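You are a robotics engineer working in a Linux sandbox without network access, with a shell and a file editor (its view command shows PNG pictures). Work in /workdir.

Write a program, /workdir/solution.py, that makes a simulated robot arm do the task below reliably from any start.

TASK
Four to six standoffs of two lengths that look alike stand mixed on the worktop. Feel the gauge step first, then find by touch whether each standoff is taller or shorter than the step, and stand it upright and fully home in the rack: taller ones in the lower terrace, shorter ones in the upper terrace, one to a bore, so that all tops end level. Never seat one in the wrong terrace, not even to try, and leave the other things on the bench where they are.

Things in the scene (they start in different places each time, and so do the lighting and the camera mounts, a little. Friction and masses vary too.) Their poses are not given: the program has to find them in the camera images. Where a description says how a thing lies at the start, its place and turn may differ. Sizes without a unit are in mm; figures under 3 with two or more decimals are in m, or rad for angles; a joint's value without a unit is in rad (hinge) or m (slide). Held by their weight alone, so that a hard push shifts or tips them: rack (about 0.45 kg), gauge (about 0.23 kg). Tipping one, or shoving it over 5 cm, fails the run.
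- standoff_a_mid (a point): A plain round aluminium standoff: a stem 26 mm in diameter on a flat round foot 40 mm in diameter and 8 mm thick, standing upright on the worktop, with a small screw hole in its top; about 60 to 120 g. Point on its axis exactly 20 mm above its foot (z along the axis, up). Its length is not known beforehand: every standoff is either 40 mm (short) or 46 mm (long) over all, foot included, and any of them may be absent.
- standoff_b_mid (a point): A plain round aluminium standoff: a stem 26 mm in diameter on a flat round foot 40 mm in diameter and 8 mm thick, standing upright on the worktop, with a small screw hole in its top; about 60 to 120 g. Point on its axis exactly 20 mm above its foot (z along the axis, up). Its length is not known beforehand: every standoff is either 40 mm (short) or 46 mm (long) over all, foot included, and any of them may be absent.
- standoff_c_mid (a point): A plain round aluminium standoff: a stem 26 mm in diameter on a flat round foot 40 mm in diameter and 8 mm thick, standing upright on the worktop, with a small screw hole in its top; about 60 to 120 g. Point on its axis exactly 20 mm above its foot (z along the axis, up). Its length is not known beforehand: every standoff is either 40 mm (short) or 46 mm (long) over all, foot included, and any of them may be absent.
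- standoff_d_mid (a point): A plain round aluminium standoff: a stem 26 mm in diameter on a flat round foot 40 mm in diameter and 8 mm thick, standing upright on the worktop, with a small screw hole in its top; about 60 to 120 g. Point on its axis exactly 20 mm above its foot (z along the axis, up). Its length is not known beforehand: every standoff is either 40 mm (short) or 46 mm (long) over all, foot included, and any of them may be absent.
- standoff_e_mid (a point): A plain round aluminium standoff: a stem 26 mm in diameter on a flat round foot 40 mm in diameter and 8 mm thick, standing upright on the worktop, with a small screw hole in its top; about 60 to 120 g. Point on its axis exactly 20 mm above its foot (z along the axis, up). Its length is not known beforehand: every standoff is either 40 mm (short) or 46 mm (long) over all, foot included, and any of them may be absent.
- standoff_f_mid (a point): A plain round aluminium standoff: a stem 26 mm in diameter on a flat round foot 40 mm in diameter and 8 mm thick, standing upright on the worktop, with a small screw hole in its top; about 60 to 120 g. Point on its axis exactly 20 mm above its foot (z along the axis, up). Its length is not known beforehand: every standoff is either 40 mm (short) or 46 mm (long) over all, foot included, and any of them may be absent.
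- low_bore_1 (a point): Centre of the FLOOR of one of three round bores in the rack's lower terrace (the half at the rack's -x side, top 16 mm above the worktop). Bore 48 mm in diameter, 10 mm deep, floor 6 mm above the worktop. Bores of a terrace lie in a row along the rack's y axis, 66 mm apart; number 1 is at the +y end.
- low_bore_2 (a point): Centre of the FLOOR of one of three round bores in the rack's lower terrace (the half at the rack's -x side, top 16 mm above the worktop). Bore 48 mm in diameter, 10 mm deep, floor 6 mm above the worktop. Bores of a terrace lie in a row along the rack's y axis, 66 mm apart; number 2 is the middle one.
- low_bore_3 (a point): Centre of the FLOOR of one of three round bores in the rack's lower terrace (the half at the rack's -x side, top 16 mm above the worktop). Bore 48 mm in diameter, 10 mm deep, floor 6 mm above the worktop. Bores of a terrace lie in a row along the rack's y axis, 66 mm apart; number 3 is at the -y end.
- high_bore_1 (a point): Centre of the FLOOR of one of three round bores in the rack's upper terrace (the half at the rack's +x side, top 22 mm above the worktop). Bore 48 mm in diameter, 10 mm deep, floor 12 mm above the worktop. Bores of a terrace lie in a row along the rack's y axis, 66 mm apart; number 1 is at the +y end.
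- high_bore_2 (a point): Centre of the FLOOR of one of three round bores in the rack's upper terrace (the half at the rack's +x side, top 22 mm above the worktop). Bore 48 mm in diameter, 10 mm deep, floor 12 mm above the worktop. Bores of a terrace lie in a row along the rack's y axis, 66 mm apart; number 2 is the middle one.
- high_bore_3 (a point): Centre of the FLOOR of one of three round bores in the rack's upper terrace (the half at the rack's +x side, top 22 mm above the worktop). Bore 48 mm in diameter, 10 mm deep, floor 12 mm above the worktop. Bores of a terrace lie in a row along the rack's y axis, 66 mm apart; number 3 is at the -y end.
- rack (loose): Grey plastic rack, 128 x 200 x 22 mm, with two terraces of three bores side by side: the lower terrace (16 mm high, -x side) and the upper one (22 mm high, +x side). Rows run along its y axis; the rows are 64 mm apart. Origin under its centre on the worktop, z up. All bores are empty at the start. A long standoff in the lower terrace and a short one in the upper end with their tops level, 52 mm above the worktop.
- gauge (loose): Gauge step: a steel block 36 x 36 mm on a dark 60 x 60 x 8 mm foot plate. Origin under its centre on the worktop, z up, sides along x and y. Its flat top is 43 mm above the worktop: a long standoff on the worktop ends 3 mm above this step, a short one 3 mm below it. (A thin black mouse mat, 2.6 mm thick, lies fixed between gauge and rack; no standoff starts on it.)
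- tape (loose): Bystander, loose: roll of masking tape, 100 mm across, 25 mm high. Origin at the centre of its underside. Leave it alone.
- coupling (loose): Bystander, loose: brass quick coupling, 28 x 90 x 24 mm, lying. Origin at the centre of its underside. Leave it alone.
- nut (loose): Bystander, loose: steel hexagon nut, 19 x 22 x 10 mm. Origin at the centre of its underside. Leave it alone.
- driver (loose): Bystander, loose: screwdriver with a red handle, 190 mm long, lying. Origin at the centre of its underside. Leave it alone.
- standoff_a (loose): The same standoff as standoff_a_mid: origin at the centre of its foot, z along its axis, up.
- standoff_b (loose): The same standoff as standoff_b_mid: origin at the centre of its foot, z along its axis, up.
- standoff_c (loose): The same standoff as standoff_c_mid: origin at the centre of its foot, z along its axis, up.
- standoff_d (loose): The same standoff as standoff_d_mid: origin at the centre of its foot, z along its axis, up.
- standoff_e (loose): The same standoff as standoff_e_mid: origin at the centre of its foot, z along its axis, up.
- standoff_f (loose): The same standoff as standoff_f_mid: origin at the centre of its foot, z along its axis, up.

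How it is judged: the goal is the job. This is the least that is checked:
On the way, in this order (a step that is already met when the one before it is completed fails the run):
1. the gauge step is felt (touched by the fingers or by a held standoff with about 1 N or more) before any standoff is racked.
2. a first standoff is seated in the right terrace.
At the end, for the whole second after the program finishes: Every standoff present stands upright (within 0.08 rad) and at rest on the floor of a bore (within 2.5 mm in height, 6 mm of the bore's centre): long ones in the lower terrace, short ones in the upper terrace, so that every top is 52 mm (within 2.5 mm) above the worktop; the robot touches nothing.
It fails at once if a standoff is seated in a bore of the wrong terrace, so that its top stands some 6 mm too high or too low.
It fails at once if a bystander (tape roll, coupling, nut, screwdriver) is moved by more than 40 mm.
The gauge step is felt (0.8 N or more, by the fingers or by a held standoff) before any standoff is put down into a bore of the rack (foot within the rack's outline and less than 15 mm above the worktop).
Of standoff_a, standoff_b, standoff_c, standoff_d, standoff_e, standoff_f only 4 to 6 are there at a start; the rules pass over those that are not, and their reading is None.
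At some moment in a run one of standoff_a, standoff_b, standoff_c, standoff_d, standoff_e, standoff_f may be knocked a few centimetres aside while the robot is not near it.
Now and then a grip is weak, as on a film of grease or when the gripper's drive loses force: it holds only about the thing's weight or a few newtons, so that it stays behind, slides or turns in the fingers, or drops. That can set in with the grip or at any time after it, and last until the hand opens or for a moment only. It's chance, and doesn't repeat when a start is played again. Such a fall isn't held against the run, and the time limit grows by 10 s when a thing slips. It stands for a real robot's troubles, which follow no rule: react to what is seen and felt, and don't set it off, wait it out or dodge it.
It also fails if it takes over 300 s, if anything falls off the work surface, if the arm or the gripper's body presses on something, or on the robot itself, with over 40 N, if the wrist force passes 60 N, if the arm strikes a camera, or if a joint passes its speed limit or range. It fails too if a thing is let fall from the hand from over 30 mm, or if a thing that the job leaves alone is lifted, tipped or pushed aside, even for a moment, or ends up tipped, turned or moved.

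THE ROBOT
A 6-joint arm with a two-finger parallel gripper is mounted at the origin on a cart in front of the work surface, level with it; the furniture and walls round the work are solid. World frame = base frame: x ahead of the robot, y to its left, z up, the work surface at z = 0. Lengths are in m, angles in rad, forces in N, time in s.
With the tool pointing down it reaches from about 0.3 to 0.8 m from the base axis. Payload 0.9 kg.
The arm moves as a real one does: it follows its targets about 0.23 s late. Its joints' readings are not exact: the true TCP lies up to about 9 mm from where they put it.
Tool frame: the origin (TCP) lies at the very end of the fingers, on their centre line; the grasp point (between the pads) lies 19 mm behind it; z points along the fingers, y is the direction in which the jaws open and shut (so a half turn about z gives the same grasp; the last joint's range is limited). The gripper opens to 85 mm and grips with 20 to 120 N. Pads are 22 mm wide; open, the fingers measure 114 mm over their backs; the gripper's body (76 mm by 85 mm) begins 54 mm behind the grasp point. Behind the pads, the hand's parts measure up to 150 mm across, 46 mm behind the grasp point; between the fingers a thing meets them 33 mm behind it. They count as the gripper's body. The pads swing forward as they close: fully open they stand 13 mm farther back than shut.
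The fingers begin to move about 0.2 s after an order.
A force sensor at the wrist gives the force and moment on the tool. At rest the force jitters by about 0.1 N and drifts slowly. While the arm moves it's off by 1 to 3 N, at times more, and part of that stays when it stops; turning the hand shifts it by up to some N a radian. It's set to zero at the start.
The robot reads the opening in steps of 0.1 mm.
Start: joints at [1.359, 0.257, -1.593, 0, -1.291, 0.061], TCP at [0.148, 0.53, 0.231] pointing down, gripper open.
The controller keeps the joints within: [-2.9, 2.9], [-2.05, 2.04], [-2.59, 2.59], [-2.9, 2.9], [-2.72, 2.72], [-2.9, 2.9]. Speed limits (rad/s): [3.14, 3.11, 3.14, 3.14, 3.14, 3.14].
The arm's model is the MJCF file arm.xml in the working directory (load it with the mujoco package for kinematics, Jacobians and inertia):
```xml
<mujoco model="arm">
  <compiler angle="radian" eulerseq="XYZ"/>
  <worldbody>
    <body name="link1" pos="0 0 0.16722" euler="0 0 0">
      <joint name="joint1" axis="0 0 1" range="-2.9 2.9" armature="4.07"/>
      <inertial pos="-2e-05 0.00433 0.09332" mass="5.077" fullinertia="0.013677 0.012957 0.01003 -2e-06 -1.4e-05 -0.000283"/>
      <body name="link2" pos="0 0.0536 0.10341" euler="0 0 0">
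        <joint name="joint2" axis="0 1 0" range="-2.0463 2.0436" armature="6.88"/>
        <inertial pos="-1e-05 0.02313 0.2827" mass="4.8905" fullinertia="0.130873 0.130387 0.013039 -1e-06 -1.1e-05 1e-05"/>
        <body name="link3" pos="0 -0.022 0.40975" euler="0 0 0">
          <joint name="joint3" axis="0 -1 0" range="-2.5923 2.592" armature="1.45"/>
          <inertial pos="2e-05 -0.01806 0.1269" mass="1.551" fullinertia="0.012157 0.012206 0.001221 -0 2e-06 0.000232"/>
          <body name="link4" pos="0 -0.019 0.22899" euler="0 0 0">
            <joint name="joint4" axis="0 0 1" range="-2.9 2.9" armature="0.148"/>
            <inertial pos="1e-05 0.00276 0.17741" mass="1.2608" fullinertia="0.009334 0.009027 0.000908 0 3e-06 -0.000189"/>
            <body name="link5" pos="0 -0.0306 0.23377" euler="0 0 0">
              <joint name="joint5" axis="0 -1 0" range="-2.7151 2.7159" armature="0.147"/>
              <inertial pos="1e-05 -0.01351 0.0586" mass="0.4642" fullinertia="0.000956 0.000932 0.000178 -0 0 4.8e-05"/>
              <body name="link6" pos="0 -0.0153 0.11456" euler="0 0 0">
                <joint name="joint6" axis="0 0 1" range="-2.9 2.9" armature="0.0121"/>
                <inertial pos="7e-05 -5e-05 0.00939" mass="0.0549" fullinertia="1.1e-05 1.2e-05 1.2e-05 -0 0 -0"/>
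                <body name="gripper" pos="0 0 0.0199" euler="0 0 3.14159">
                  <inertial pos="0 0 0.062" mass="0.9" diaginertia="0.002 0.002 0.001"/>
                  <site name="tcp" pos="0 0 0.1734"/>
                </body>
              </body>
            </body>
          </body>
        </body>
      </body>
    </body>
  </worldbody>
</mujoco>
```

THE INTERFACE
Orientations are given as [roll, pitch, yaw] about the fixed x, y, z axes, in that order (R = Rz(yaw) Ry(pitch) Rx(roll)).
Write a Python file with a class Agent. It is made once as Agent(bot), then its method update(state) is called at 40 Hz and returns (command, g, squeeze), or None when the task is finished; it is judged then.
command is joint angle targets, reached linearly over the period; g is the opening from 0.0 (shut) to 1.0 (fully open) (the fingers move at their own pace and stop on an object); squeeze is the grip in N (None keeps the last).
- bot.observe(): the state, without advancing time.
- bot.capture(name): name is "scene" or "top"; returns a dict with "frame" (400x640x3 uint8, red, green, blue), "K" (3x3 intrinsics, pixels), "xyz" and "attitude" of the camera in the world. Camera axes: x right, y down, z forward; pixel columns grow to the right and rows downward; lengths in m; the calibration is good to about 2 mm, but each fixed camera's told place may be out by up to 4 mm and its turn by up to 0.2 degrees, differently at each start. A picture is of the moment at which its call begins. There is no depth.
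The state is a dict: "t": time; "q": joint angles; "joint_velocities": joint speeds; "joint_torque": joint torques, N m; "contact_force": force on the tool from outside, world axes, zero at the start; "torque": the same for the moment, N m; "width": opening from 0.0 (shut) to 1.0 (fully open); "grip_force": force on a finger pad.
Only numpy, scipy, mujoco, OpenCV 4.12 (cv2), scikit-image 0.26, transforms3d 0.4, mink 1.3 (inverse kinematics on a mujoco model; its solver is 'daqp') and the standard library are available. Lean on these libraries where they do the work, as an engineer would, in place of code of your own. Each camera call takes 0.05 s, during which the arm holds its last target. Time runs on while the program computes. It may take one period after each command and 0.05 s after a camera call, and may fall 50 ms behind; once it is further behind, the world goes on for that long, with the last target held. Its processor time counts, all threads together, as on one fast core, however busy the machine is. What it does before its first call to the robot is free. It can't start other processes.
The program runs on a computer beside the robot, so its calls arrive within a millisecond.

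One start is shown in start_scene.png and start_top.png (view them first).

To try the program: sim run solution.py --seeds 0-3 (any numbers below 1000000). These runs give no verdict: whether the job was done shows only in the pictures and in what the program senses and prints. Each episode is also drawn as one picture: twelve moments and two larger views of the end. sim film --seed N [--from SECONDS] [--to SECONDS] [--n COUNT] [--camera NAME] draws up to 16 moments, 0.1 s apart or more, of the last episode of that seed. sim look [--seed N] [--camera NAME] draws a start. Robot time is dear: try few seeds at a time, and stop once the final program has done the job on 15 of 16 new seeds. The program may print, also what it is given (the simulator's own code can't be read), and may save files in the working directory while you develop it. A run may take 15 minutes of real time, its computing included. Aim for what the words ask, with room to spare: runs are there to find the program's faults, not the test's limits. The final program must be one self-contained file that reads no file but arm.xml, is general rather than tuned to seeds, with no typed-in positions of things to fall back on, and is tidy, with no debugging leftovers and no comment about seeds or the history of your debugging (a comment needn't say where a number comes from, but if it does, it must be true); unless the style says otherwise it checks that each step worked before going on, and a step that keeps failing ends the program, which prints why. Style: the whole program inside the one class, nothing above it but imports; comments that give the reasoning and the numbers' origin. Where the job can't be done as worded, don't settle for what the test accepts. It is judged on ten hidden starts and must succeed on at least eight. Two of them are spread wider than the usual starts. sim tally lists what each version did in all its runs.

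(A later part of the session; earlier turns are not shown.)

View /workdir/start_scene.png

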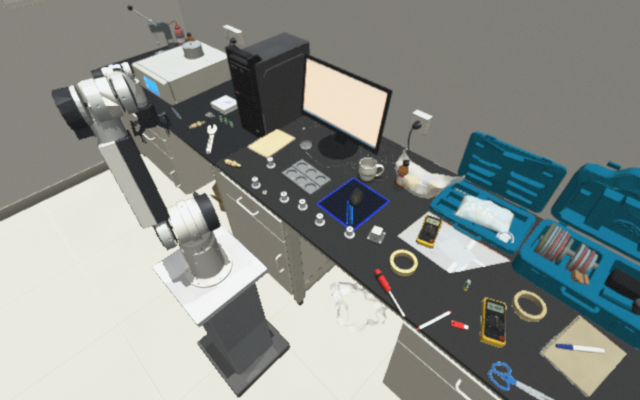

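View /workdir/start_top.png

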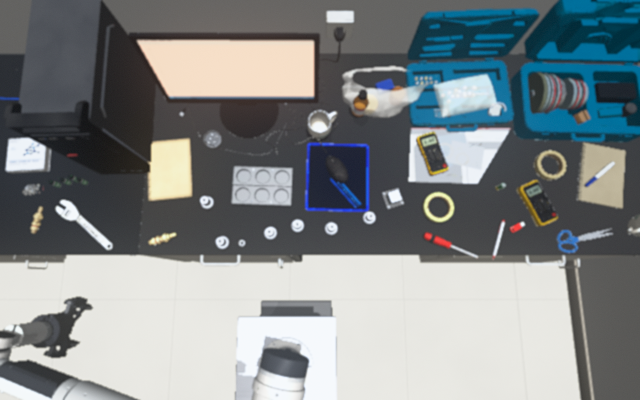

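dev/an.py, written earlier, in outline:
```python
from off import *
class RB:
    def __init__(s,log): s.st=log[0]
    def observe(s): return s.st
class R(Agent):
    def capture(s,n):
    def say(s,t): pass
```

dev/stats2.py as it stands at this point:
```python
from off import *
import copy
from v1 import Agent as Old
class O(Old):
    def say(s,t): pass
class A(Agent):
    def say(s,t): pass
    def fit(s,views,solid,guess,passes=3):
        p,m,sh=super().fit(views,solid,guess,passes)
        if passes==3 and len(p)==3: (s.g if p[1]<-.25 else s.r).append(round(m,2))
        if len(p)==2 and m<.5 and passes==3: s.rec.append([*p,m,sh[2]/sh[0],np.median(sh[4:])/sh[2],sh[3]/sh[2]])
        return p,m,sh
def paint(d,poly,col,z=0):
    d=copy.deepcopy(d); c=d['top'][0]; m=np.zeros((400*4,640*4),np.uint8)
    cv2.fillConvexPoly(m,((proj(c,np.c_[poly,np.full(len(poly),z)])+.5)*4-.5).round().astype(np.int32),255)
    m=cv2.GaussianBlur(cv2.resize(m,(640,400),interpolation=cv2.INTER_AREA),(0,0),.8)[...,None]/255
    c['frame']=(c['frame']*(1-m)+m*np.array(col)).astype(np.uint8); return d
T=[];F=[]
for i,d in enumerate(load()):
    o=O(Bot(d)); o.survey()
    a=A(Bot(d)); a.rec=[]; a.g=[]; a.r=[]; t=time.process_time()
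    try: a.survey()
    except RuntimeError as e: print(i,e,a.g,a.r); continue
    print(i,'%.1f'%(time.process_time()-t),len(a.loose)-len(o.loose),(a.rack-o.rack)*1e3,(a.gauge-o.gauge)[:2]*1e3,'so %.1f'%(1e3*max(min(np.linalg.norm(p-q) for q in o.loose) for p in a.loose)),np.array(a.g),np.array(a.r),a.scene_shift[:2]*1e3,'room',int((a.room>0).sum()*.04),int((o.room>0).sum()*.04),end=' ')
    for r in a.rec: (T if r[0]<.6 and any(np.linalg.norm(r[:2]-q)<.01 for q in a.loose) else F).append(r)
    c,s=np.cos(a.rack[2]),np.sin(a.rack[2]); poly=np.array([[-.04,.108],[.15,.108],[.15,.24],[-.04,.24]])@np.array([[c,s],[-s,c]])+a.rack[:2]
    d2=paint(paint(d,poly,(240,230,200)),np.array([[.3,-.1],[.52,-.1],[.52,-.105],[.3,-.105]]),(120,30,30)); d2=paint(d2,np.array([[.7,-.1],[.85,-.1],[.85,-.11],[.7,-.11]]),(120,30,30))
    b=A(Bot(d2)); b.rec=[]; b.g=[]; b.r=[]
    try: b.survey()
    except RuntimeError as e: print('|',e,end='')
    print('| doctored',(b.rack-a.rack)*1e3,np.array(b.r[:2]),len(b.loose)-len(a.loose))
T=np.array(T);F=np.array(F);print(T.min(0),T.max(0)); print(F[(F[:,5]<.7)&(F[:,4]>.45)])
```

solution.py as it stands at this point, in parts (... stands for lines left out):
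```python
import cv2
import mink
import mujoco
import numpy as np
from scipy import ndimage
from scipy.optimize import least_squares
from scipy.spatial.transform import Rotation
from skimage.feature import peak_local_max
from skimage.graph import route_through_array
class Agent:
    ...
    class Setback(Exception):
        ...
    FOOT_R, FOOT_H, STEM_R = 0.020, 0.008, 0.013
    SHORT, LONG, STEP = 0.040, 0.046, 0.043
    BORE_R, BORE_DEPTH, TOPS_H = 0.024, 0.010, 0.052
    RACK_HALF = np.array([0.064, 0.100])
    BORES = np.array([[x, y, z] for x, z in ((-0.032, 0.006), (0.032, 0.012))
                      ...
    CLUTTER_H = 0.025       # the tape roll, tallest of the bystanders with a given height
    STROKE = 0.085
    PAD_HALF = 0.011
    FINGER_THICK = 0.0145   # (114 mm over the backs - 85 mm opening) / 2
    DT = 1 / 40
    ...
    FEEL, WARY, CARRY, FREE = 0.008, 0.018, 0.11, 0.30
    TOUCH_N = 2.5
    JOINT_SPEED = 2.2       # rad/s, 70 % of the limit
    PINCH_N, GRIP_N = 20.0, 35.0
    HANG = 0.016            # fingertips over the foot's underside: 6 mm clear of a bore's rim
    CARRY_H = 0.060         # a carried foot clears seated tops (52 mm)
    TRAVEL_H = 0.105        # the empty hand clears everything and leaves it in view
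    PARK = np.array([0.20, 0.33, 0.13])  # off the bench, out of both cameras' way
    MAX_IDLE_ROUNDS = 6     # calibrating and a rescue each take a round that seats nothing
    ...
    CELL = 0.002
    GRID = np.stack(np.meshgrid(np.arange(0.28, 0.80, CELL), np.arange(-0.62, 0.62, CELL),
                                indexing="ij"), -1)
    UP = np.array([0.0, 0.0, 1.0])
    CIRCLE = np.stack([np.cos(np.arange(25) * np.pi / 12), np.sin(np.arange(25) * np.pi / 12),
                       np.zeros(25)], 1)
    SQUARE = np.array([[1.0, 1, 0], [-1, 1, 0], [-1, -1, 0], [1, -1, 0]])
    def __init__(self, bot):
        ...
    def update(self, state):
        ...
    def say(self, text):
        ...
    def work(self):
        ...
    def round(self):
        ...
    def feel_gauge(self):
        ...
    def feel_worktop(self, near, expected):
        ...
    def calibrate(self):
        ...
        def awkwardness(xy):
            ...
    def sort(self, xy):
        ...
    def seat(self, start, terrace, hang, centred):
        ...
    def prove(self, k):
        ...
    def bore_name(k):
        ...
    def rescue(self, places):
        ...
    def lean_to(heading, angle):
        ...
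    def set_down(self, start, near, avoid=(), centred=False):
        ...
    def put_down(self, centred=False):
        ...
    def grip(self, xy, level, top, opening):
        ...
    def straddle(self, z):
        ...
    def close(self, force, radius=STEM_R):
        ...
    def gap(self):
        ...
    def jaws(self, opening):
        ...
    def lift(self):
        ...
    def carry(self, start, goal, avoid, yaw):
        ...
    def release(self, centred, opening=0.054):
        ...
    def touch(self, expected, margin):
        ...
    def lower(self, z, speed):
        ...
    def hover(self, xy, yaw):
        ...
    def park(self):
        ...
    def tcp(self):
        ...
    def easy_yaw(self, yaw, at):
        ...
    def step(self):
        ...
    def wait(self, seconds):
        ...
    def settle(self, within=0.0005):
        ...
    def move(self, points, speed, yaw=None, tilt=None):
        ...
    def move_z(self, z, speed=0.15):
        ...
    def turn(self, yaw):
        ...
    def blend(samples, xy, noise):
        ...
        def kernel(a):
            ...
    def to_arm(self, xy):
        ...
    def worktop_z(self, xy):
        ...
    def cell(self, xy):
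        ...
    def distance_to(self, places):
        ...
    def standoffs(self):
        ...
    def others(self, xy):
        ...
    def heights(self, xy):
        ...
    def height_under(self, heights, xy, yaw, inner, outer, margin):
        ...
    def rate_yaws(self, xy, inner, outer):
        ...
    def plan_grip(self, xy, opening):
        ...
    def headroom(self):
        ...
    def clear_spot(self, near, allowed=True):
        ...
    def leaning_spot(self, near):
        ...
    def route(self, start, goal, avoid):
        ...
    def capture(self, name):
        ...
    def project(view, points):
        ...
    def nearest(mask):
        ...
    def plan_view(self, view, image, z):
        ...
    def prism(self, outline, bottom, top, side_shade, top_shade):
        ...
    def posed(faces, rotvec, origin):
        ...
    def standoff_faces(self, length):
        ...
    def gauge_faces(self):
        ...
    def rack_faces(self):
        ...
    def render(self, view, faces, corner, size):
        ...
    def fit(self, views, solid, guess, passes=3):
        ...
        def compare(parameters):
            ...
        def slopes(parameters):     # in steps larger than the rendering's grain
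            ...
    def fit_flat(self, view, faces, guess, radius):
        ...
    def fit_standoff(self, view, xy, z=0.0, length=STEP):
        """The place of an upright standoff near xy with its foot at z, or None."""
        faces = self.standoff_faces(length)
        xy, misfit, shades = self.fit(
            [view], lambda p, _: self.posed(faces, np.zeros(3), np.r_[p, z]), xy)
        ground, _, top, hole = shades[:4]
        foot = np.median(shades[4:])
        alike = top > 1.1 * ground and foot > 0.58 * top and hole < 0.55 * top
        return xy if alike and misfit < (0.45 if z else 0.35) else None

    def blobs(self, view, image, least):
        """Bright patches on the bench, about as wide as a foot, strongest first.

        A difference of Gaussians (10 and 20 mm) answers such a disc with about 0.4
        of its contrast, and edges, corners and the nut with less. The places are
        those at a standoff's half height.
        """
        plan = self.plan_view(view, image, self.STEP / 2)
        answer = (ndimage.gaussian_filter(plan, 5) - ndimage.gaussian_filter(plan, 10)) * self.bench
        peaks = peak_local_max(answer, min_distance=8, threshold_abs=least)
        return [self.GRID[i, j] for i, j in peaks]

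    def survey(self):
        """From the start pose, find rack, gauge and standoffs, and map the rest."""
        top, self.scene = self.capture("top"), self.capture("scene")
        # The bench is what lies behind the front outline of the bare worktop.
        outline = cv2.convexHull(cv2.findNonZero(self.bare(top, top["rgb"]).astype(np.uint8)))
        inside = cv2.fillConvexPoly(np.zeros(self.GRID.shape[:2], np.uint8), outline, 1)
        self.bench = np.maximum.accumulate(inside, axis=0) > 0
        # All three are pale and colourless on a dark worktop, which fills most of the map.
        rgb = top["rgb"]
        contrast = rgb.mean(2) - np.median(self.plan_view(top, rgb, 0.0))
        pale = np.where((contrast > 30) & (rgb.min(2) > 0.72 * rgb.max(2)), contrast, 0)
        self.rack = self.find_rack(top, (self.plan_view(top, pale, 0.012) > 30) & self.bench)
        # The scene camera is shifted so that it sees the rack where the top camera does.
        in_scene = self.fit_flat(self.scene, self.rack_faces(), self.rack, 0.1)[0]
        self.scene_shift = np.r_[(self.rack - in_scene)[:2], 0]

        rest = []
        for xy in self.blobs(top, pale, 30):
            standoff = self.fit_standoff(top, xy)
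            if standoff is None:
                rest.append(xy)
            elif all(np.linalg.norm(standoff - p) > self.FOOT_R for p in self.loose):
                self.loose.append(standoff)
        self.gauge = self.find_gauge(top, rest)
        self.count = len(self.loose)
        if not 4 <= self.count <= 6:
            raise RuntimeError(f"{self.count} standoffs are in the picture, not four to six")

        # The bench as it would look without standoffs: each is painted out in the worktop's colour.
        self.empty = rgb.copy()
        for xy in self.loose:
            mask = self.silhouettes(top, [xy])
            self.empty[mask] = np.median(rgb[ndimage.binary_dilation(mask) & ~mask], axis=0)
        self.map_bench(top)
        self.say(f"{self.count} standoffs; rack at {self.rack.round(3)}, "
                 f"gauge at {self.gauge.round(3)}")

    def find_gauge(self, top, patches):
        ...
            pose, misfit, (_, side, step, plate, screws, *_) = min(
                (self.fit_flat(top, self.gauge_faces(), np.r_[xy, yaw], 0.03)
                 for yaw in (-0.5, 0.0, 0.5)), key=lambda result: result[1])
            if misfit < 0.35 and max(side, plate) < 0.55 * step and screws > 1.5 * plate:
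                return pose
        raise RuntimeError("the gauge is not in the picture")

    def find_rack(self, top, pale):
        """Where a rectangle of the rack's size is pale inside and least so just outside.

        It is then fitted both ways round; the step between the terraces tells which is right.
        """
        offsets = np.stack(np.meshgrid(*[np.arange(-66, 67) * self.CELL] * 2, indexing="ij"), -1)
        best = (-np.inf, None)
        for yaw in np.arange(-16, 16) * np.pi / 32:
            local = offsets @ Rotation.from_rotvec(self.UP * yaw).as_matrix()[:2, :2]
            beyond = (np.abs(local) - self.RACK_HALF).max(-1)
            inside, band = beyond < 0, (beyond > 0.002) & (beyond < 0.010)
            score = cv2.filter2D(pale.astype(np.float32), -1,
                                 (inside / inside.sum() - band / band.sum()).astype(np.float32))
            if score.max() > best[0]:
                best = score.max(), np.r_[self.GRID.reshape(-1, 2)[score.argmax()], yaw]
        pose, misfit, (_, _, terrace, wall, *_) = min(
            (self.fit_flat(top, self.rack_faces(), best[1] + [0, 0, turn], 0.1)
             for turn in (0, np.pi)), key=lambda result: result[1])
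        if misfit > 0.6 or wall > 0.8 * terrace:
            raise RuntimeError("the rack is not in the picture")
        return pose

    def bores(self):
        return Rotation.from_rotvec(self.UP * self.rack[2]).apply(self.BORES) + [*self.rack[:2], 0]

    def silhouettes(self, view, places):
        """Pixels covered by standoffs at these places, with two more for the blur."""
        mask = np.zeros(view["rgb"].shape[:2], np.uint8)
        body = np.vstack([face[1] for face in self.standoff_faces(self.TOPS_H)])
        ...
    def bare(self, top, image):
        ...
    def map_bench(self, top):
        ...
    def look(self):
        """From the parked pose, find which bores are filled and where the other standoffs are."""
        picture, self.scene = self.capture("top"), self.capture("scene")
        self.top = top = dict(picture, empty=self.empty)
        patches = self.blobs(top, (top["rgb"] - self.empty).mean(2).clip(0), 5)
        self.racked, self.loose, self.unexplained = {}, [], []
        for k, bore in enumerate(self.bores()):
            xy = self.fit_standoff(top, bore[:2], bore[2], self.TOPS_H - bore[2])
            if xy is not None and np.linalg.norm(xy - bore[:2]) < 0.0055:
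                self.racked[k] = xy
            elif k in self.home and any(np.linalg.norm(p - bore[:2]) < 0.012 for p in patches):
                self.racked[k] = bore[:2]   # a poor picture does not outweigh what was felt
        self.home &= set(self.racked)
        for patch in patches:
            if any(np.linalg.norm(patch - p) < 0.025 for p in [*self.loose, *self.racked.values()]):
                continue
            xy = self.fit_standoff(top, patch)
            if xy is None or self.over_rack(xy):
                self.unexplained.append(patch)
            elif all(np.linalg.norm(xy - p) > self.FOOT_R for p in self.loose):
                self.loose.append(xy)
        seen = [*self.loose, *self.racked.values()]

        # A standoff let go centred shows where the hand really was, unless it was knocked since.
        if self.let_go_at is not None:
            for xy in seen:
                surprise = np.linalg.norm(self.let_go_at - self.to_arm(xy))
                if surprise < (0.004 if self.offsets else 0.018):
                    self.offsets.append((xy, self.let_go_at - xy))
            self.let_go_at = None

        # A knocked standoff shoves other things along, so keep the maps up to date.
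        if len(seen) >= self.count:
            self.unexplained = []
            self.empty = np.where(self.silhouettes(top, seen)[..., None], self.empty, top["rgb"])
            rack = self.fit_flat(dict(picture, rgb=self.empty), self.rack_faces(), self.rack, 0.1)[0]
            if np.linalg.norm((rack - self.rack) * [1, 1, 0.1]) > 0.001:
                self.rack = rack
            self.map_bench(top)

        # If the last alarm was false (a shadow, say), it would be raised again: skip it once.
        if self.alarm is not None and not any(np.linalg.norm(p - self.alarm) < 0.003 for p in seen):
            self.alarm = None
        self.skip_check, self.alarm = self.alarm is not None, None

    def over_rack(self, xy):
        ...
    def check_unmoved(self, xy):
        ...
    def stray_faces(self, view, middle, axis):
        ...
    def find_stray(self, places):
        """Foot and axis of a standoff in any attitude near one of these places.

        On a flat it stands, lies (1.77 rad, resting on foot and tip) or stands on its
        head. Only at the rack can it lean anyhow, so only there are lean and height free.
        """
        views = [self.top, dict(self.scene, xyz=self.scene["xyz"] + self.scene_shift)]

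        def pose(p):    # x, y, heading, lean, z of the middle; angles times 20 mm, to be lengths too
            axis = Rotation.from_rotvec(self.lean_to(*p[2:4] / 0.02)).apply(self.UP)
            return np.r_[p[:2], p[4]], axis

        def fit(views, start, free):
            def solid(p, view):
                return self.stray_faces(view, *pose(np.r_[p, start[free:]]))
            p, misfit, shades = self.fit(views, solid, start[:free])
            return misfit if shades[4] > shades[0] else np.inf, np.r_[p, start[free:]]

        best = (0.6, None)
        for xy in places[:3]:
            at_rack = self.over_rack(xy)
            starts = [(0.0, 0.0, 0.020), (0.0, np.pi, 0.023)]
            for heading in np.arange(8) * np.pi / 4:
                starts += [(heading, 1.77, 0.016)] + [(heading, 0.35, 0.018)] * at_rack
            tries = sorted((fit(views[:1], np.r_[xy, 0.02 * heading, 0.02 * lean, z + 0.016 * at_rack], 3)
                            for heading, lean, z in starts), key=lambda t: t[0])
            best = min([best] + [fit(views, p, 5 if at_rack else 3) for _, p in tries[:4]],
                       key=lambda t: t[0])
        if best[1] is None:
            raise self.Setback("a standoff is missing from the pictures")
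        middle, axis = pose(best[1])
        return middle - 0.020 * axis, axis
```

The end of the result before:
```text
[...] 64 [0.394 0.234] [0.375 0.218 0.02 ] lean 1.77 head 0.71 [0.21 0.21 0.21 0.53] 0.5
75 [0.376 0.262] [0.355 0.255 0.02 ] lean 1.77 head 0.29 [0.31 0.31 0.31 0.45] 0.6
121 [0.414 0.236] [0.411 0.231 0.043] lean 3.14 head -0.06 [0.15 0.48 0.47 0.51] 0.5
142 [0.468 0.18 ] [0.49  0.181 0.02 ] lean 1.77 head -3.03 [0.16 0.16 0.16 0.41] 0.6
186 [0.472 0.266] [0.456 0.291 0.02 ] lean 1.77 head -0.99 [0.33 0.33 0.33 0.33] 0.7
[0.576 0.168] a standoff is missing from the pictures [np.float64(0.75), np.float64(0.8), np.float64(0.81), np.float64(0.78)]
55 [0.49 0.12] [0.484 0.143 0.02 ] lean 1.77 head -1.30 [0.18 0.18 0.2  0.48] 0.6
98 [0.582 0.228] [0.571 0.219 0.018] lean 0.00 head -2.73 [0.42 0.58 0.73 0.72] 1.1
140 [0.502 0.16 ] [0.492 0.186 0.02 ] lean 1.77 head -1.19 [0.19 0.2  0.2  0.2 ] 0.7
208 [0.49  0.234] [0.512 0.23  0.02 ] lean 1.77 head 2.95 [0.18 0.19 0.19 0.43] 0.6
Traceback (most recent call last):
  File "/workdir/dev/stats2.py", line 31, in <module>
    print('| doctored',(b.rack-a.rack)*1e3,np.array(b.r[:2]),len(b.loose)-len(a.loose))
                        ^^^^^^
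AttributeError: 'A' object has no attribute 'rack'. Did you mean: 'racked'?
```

```bash
cd /workdir; python3 - <<'E'
s=open('solution.py').read()
i=s.index("    def find_rack"); j=s.index("    def bores(self)")
s=s[:i]+'''    def find_rack(self, top, pale):
        """A rectangle of the rack's size that is pale inside, not just outside, and has bores.

        It is fitted both ways round; the step between the terraces tells which is right.
        """
        offsets = np.stack(np.meshgrid(*[np.arange(-68, 69) * self.CELL] * 2, indexing="ij"), -1)
        yaws, scores = np.arange(-16, 16) * np.pi / 32, []
        for yaw in yaws:
            local = offsets @ Rotation.from_rotvec(self.UP * yaw).as_matrix()[:2, :2]
            beyond = (np.abs(local) - self.RACK_HALF).max(-1)
            inside, band = beyond < 0.002, (beyond > 0.004) & (beyond < 0.012)
            kernel = inside / inside.sum() - band / band.sum()
            scores.append(cv2.filter2D(pale.astype(np.float32), -1, kernel.astype(np.float32)))
        scores = np.array(scores)
        for i, j in peak_local_max(scores.max(0), min_distance=15, num_peaks=5):
            guess = np.r_[self.GRID[i, j], yaws[scores[:, i, j].argmax()]]
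            pose, misfit, (_, _, terrace, wall, *_) = min(
                (self.fit_flat(top, self.rack_faces(), guess + [0, 0, turn], 0.1)
                 for turn in (0, np.pi)), key=lambda result: result[1])
            if misfit < 0.5 and wall < 0.7 * terrace:
                return pose
        raise RuntimeError("the rack is not in the picture")

'''+s[j:]
s=s.replace("(self.plan_view(top, pale, 0.012) > 30) & self.bench","(self.plan_view(top, pale, 0.012) > 40) & self.bench")
open('solution.py','w').write(s)
E
sed -i "s/except RuntimeError as e: print('|',e,end='')/except RuntimeError as e: print('|',e,end='')\n    if not hasattr(b,'rack'): print(b.r); continue/" dev/stats2.py; OMP_NUM_THREADS=1 python3 dev/stats2.py
```

```text
0 1.1 0 [ 0.018 -0.038 -0.211] [ 0.058 -0.325] so 0.1 [0.13 0.13 0.13] [0.15 0.24 0.2 ] [-5.185  3.313] room 3021 3021 | 3 standoffs are in the picture, not four to six| doctored [ 0.38  -0.296  1.558] [0.32 0.4 ] -1
1 0.9 0 [-0.014  0.002 -0.01 ] [-0.002 -0.141] so 0.1 [0.39 0.09 0.09] [0.16 0.29 0.2 ] [ 1.264 -0.434] room 2976 2976 | doctored [0.138 0.089 0.01 ] [0.24 0.35] 0
2 1.0 0 [ 0.173 -0.232 -1.329] [-0.116  0.121] so 0.1 [0.39 0.13 0.13] [0.25 0.36 0.18] [ 5.245 -4.556] room 2916 2916 | doctored [ 0.252 -0.199  0.653] [0.31 0.42] 0
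3 0.9 0 [ 0.014 -0.021 -0.363] [ 0.072 -0.283] so 0.0 [0.39 0.07 0.07] [0.17 0.28 0.14] [ 2.823 -2.023] room 3058 3058 | doctored [ 0.268 -0.016  0.677] [0.31 0.38] 0
4 1.1 0 [0.009 0.01  0.351] [ 0.24  -0.168] so 0.1 [0.12 0.12 0.43] [0.14 0.26 0.2 ] [ 0.17  -0.498] room 2692 2692 | doctored [ 0.127 -0.079  0.049] [0.2  0.33] 0
5 1.0 0 [ 0.009 -0.072 -0.064] [0.034 0.055] so 0.1 [0.13 0.13 0.18] [0.15 0.3  0.13] [-1.632 -3.808] room 3002 3002 | doctored [ 0.258 -0.195 -0.333] [0.22 0.36] 0
6 1.2 0 [ 0.026 -0.007  0.002] [ 0.123 -0.247] so 0.1 [0.4  0.09 0.09] [0.16 0.27 0.14] [ 0.879 -1.332] room 2985 2698 | doctored [ 0.211 -0.222 -0.205] [0.25 0.34] 0
7 1.6 0 [ 0.035 -0.008  0.277] [ 0.232 -0.241] so 0.0 [0.41 0.08 0.08] [0.16 0.25 0.15] [4.08  2.034] room 3005 3005 | doctored [ 0.377 -0.602 -1.126] [0.26 0.36] -1
8 1.2 0 [-0.017 -0.005  0.171] [ 0.063 -0.111] so 0.1 [0.4  0.09 0.09] [0.14 0.23 0.17] [-4.267 -3.478] room 3086 3086 | doctored [ 0.347 -0.088 -0.392] [0.31 0.33] 0
9 1.0 0 [-0.021 -0.148 -1.946] [0.07  0.045] so 0.1 [0.4  0.13 0.13] [0.28 0.42 0.21] [0.766 2.516] room 2730 2730 | doctored [ 0.132 -0.039  1.013] [0.36 0.49] 0
10 1.4 0 [-0.085  0.016  0.75 ] [ 0.333 -0.426] so 0.1 [0.42 0.13 0.13] [0.4  0.29 0.15 0.26 0.16] [-5.793 -1.518] room 2683 2683 | doctored [-0.002 -0.152  0.08 ] [0.32 0.4 ] 0
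11 1.1 0 [-0.049  0.012 -1.26 ] [ 0.51  -0.253] so 0.1 [0.37 0.13 0.13] [0.16 0.3  0.18] [ 4.579 -6.055] room 2946 2946 | 3 standoffs are in the picture, not four to six| doctored [ 0.386 -0.455 -0.105] [0.21 0.36] -1
12 1.1 0 [ 0.014 -0.013 -0.346] [0.012 0.02 ] so 0.0 [0.42 0.14 0.14] [0.2  0.29 0.21] [0.69  6.089] room 2939 2939 | doctored [ 0.138  0.081 -0.346] [0.27 0.35] 0
13 1.0 0 [-0.015 -0.021 -0.174] [ 0.363 -0.266] so 0.1 [0.12 0.12 0.39] [0.16 0.26 0.16] [-3.043 -1.637] room 3081 3081 | doctored [ 0.23  -0.004 -1.545] [0.28 0.35] 0
14 1.1 0 [-0.094 -0.02   1.401] [ 0.132 -0.391] so 0.1 [0.19 0.18 0.19] [0.18 0.3  0.14] [ 1.794 -0.643] room 3091 3091 | 3 standoffs are in the picture, not four to six| doctored [ 0.269 -0.073 -0.393] [0.28 0.35] -1
15 1.0 0 [ 0.078 -0.024  0.593] [ 0.063 -0.207] so 0.4 [0.12 0.13 0.43] [0.17 0.28 0.2 ] [-3.345  3.349] room 3042 3042 | doctored [ 0.167 -0.146 -0.991] [0.23 0.35] 0
16 1.1 0 [0.027 0.001 0.033] [0.002 0.085] so 0.1 [0.06 0.06 0.4 ] [0.14 0.24 0.2 ] [-1.986  5.846] room 2960 2960 | doctored [ 0.208 -0.035  0.208] [0.27 0.38] -1
17 0.9 0 [ 0.087 -0.069  0.97 ] [ 0.158 -0.004] so 0.2 [0.1  0.1  0.37] [0.16 0.3  0.23] [-1.989 -0.745] room 3069 3069 | doctored [ 0.045  0.023 -3.618] [0.23 0.35] 0
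18 0.9 0 [ 0.013 -0.074 -1.16 ] [ 0.045 -0.324] so 0.1 [0.12 0.12 0.12] [0.16 0.28 0.15] [9.783 8.135] room 2991 2991 | doctored [0.166 0.273 0.16 ] [0.27 0.35] 0
19 1.2 -1 [ 0.044 -0.282 -2.461] [ 0.649 -0.757] so 0.1 [0.14 0.15 0.14] [0.15 0.28 0.14] [-5.254 -5.695] room 2923 2955 | doctored [ 0.035 -0.005 -0.958] [0.2  0.33] 0
[ 0.386 -0.418  0.067  5.72   0.715 -0.175] [ 0.564  0.401  0.15  11.471  1.182  0.377]
[[0.553 0.186 0.269 1.926 0.869 0.643]
 [0.552 0.214 0.266 2.177 0.702 0.658]]
```

```bash
cd /workdir; python3 - <<'E'
s=open('solution.py').read()
def rep(a,b):
    global s
    assert s.count(a)>=1,a
    s=s.replace(a,b)
def between(a,b,new):
    global s
    i=s.index(a); j=s.index(b,i) if b else len(s); s=s[:i]+new+s[j:]
between("            pose, misfit, (_, _, terrace, wall, *_) = min(","        raise RuntimeError(\"the rack",'''            found = []
            for turn in (0, np.pi):
                pose, misfit, (_, _, terrace, wall, *_) = self.fit_flat(
                    top, self.rack_faces(), guess + [0, 0, turn], 0.1)
                if misfit < 0.5 and wall < 0.7 * terrace:
                    in_scene, other, _ = self.fit_flat(self.scene, self.rack_faces(), pose, 0.1)
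                    found.append((misfit + other, pose, in_scene))
            if found:
                return min(found, key=lambda result: result[0])[1:]
''')
rep("It is fitted both ways round; the step between the terraces tells which is right.","It is fitted both ways round; the step between the terraces tells which is right.\n        Returns its x, y and yaw as the top camera and as the scene camera see them.")
between("        self.rack = self.find_rack(","        self.scene_shift",'''        self.rack, in_scene = self.find_rack(
            top, (self.plan_view(top, pale, 0.012) > 40) & self.bench)
        # The scene camera is shifted so that it sees the rack where the top camera does.
''')
rep("hole < 0.55 * top","hole < 0.5 * top")
rep('''    def blobs(self''','''    def add_loose(self, view, patch):
        """Note the standoff, if any, that stands on the worktop at a bright patch.

        Something bright next to it pulls the patch aside, hence the further starts.
        """
        for start in patch + 0.006 * np.vstack([[0, 0], self.CIRCLE[:24:6, :2]]):
            xy = self.fit_standoff(view, start)
            if xy is not None and not self.over_rack(xy):
                if all(np.linalg.norm(xy - p) > self.FOOT_R for p in self.loose):
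                    self.loose.append(xy)
                return True
        return False

    def blobs(self''')
between("        rest = []\n","        self.gauge = self.find_gauge",'''        patches = [xy for xy in self.blobs(top, pale, 28) if not self.over_rack(xy)]
        rest = [xy for xy in patches if not self.add_loose(top, xy)]
''')
between("            if any(np.linalg.norm(patch - p) < 0.025","        seen = ",'''            known = any(np.linalg.norm(patch - p) < 0.025 for p in self.standoffs())
            if not known and not self.add_loose(top, patch):
                self.unexplained.append(patch)
''')
open('solution.py','w').write(s)
E
OMP_NUM_THREADS=1 python3 dev/stats2.py | cut -c1-260 & cat > dev/rel.py <<'E'
from an import *
for f in sys.argv[1:]:
    a,log,shots,looks=replay(f); out=[]
    for l in looks[1:]:
        a.next=l; t=time.process_time(); a.look(); out.append('%d+%d/%d(%.1f)'%(len(a.loose),len(a.racked),len(a.unexplained),time.process_time()-t))
    print(a.count,' '.join(out))
E
OMP_NUM_THREADS=1 python3 dev/rel.py data/run_17992236* data/run_17992241* > /tmp/r.txt; wait; cat /tmp/r.txt
```

```text
0 2.0 0 [ 0.018 -0.038 -0.211] [ 0.058 -0.325] so 0.1 [0.13 0.13 0.13] [0.15 0.2  0.24 0.48] [-5.185  3.313] room 3021 3021 | 3 standoffs are in the picture, not four to six| doctored [ 0.38  -0.296  1.558] [0.32 0.2 ] -1
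1 1.7 0 [-0.014  0.002 -0.01 ] [-0.002 -0.141] so 0.1 [0.39 0.09 0.09] [0.16 0.2  0.29 0.47] [ 1.264 -0.434] room 2976 2976 | doctored [0.138 0.089 0.01 ] [0.24 0.2 ] 0
2 2.1 0 [ 0.173 -0.232 -1.329] [-0.116  0.121] so 0.1 [0.39 0.13 0.13] [0.25 0.18 0.36 0.48] [ 5.245 -4.556] room 2916 2916 | doctored [ 0.252 -0.199  0.653] [0.31 0.18] 0
3 2.0 0 [ 0.014 -0.021 -0.363] [ 0.072 -0.283] so 0.0 [0.39 0.07 0.07] [0.17 0.14 0.28 0.63] [ 2.823 -2.023] room 3058 3058 | doctored [ 0.268 -0.016  0.677] [0.31 0.14] 0
4 4.4 0 [0.009 0.01  0.351] [ 0.24  -0.168] so 0.1 [0.12 0.12 0.43] [0.14 0.2  0.26 0.49] [ 0.17  -0.498] room 2692 2692 | doctored [ 0.127 -0.079  0.049] [0.2  0.19] 0
5 4.2 0 [ 0.009 -0.072 -0.064] [0.034 0.055] so 0.1 [0.13 0.13 0.18] [0.15 0.13 0.3  0.46] [-1.632 -3.808] room 3002 3002 | doctored [ 0.258 -0.195 -0.333] [0.22 0.14] 0
6 3.8 0 [ 0.026 -0.007  0.002] [ 0.123 -0.247] so 0.1 [0.4  0.09 0.09] [0.16 0.14 0.27 0.45] [ 0.879 -1.332] room 2985 2698 | doctored [ 0.211 -0.222 -0.205] [0.25 0.14] 0
7 4.7 0 [ 0.035 -0.008  0.277] [ 0.232 -0.241] so 0.0 [0.41 0.08 0.08] [0.16 0.15 0.25 0.49] [4.08  2.034] room 3005 3005 | doctored [ 0.377 -0.602 -1.126] [0.26 0.15] 0
8 3.1 0 [-0.017 -0.005  0.171] [ 0.063 -0.111] so 0.1 [0.4  0.09 0.09] [0.14 0.17 0.23 0.41] [-4.267 -3.478] room 3086 3086 | doctored [ 0.347 -0.088 -0.392] [0.31 0.17] 0
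9 2.7 0 [-0.021 -0.148 -1.946] [0.07  0.045] so 0.1 [0.4  0.13 0.13] [0.28 0.21 0.42 0.54] [0.766 2.516] room 2730 2730 | doctored [ 0.132 -0.039  1.013] [0.36 0.22] 0
10 3.9 0 [-0.085  0.016  0.75 ] [ 0.333 -0.426] so 0.1 [0.42 0.13 0.13] [0.4  0.29 0.15 0.16 0.26 0.41] [-5.793 -1.518] room 2683 2683 | doctored [-0.002 -0.152  0.08 ] [0.32 0.4 ] 0
11 2.7 0 [-0.049  0.012 -1.26 ] [ 0.51  -0.253] so 0.1 [0.37 0.13 0.13] [0.16 0.18 0.3  0.55] [ 4.579 -6.055] room 2946 2946 | doctored [ 0.386 -0.455 -0.105] [0.21 0.18] 0
12 3.1 0 [ 0.014 -0.013 -0.346] [0.012 0.02 ] so 0.0 [0.42 0.14 0.14] [0.2  0.21 0.29 0.47] [0.69  6.089] room 2939 2939 | doctored [ 0.138  0.081 -0.346] [0.27 0.21] 0
13 2.4 0 [-0.015 -0.021 -0.174] [ 0.363 -0.266] so 0.1 [0.12 0.12 0.39] [0.16 0.16 0.26 0.46] [-3.043 -1.637] room 3081 3081 | doctored [ 0.23  -0.004 -1.545] [0.28 0.16] 0
14 2.3 0 [-0.094 -0.02   1.401] [ 0.132 -0.391] so 0.1 [0.19 0.18 0.19] [0.18 0.14 0.3  0.43] [ 1.794 -0.643] room 3091 3091 | 3 standoffs are in the picture, not four to six| doctored [ 0.269 -0.073 -0.393] [0.28 0.14] -1
15 3.6 0 [ 0.078 -0.024  0.593] [ 0.063 -0.207] so 0.4 [0.12 0.13 0.43] [0.17 0.2  0.28 0.52] [-3.345  3.349] room 3042 3042 | doctored [ 0.167 -0.146 -0.991] [0.23 0.2 ] 0
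16 3.5 0 [0.027 0.001 0.033] [0.002 0.085] so 0.1 [0.06 0.06 0.4 ] [0.14 0.2  0.24 0.52] [-1.986  5.846] room 2960 2960 | doctored [ 0.208 -0.035  0.208] [0.27 0.2 ] -1
17 2.5 0 [ 0.087 -0.069  0.97 ] [ 0.158 -0.004] so 0.2 [0.1  0.1  0.37] [0.16 0.23 0.3  0.53] [-1.989 -0.745] room 3069 3069 | doctored [ 0.045  0.023 -3.618] [0.23 0.23] 0
18 2.5 0 [ 0.013 -0.074 -1.16 ] [ 0.045 -0.324] so 0.1 [0.12 0.12 0.12] [0.16 0.15 0.28 0.45] [9.783 8.135] room 2991 2991 | doctored [0.166 0.273 0.16 ] [0.27 0.15] 0
19 3.9 0 [ 0.044 -0.282 -2.461] [ 0.649 -0.757] so 0.1 [0.14 0.15 0.14] [0.15 0.14 0.28 0.45] [-5.254 -5.695] room 2955 2955 | doctored [ 0.035 -0.005 -0.958] [0.2  0.14] 0
[ 0.386 -0.418  0.067  1.995  0.577 -0.175] [ 0.564  0.405  0.498 11.471  1.182  2.84 ]
[[ 0.736 -0.433  0.433  1.723  0.768  0.621]
 [ 0.741 -0.44   0.432  2.267  0.731  0.457]
 [ 0.736 -0.44   0.413  1.477  0.966  0.359]
 [ 0.439  0.453  0.424  1.049  2.111  0.065]
 [ 0.623 -0.486  0.322  0.891  1.668  0.395]
 [ 0.613 -0.48   0.305  0.993  1.493 -0.148]
 [ 0.467  0.432  0.458  1.313  2.083 -0.062]
 [ 0.743  0.255  0.289  1.916  0.491  0.673]
 [ 0.763 -0.438  0.31   2.207  0.637  0.689]
 [ 0.748  0.258  0.332  2.192  0.965  0.559]
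 [ 0.747  0.259  0.364  2.062  0.958  0.528]
 [ 0.732 -0.448  0.411  0.731  2.119  0.278]
 [ 0.554 -0.386  0.446  3.314  0.596  0.65 ]
 [ 0.688 -0.548  0.276  1.848  0.566  0.696]
 [ 0.751  0.264  0.42   1.676  0.976  0.687]
 [ 0.753  0.264  0.409  1.987  0.922  0.598]
 [ 0.607 -0.481  0.342  1.367  1.07   0.67 ]
 [ 0.603 -0.521  0.387  1.755  0.554  0.664]]
6 6+0/0(0.4) 5+1/0(0.4) 4+2/0(0.4) 3+3/0(0.3) 2+4/0(0.3) 1+5/0(0.3) 0+6/0(0.2)
4 4+0/0(0.6) 3+1/0(0.7) 2+2/0(0.6) 1+3/0(0.3) 0+4/0(0.3)
6 6+0/0(0.7) 5+0/1(0.7) 5+0/1(0.7) 5+0/1(0.6) 4+1/1(0.6) 4+1/1(0.6) 4+1/1(0.8) 3+1/2(1.0) 3+1/2(1.0) 3+1/2(0.9) 2+1/3(1.3) 2+1/3(1.0) 2+1/3(1.0) 1+0/4(1.4) 1+0/4(1.5) 1+0/4(1.6)
5 5+0/0(0.5) 4+0/1(0.7) 5+0/0(0.8) 4+0/1(0.8) 5+0/0(0.7) 4+0/1(0.9) 5+0/0(0.7) 4+1/0(0.7) 4+1/0(0.4) 3+1/1(0.5) 4+1/0(0.5)
```

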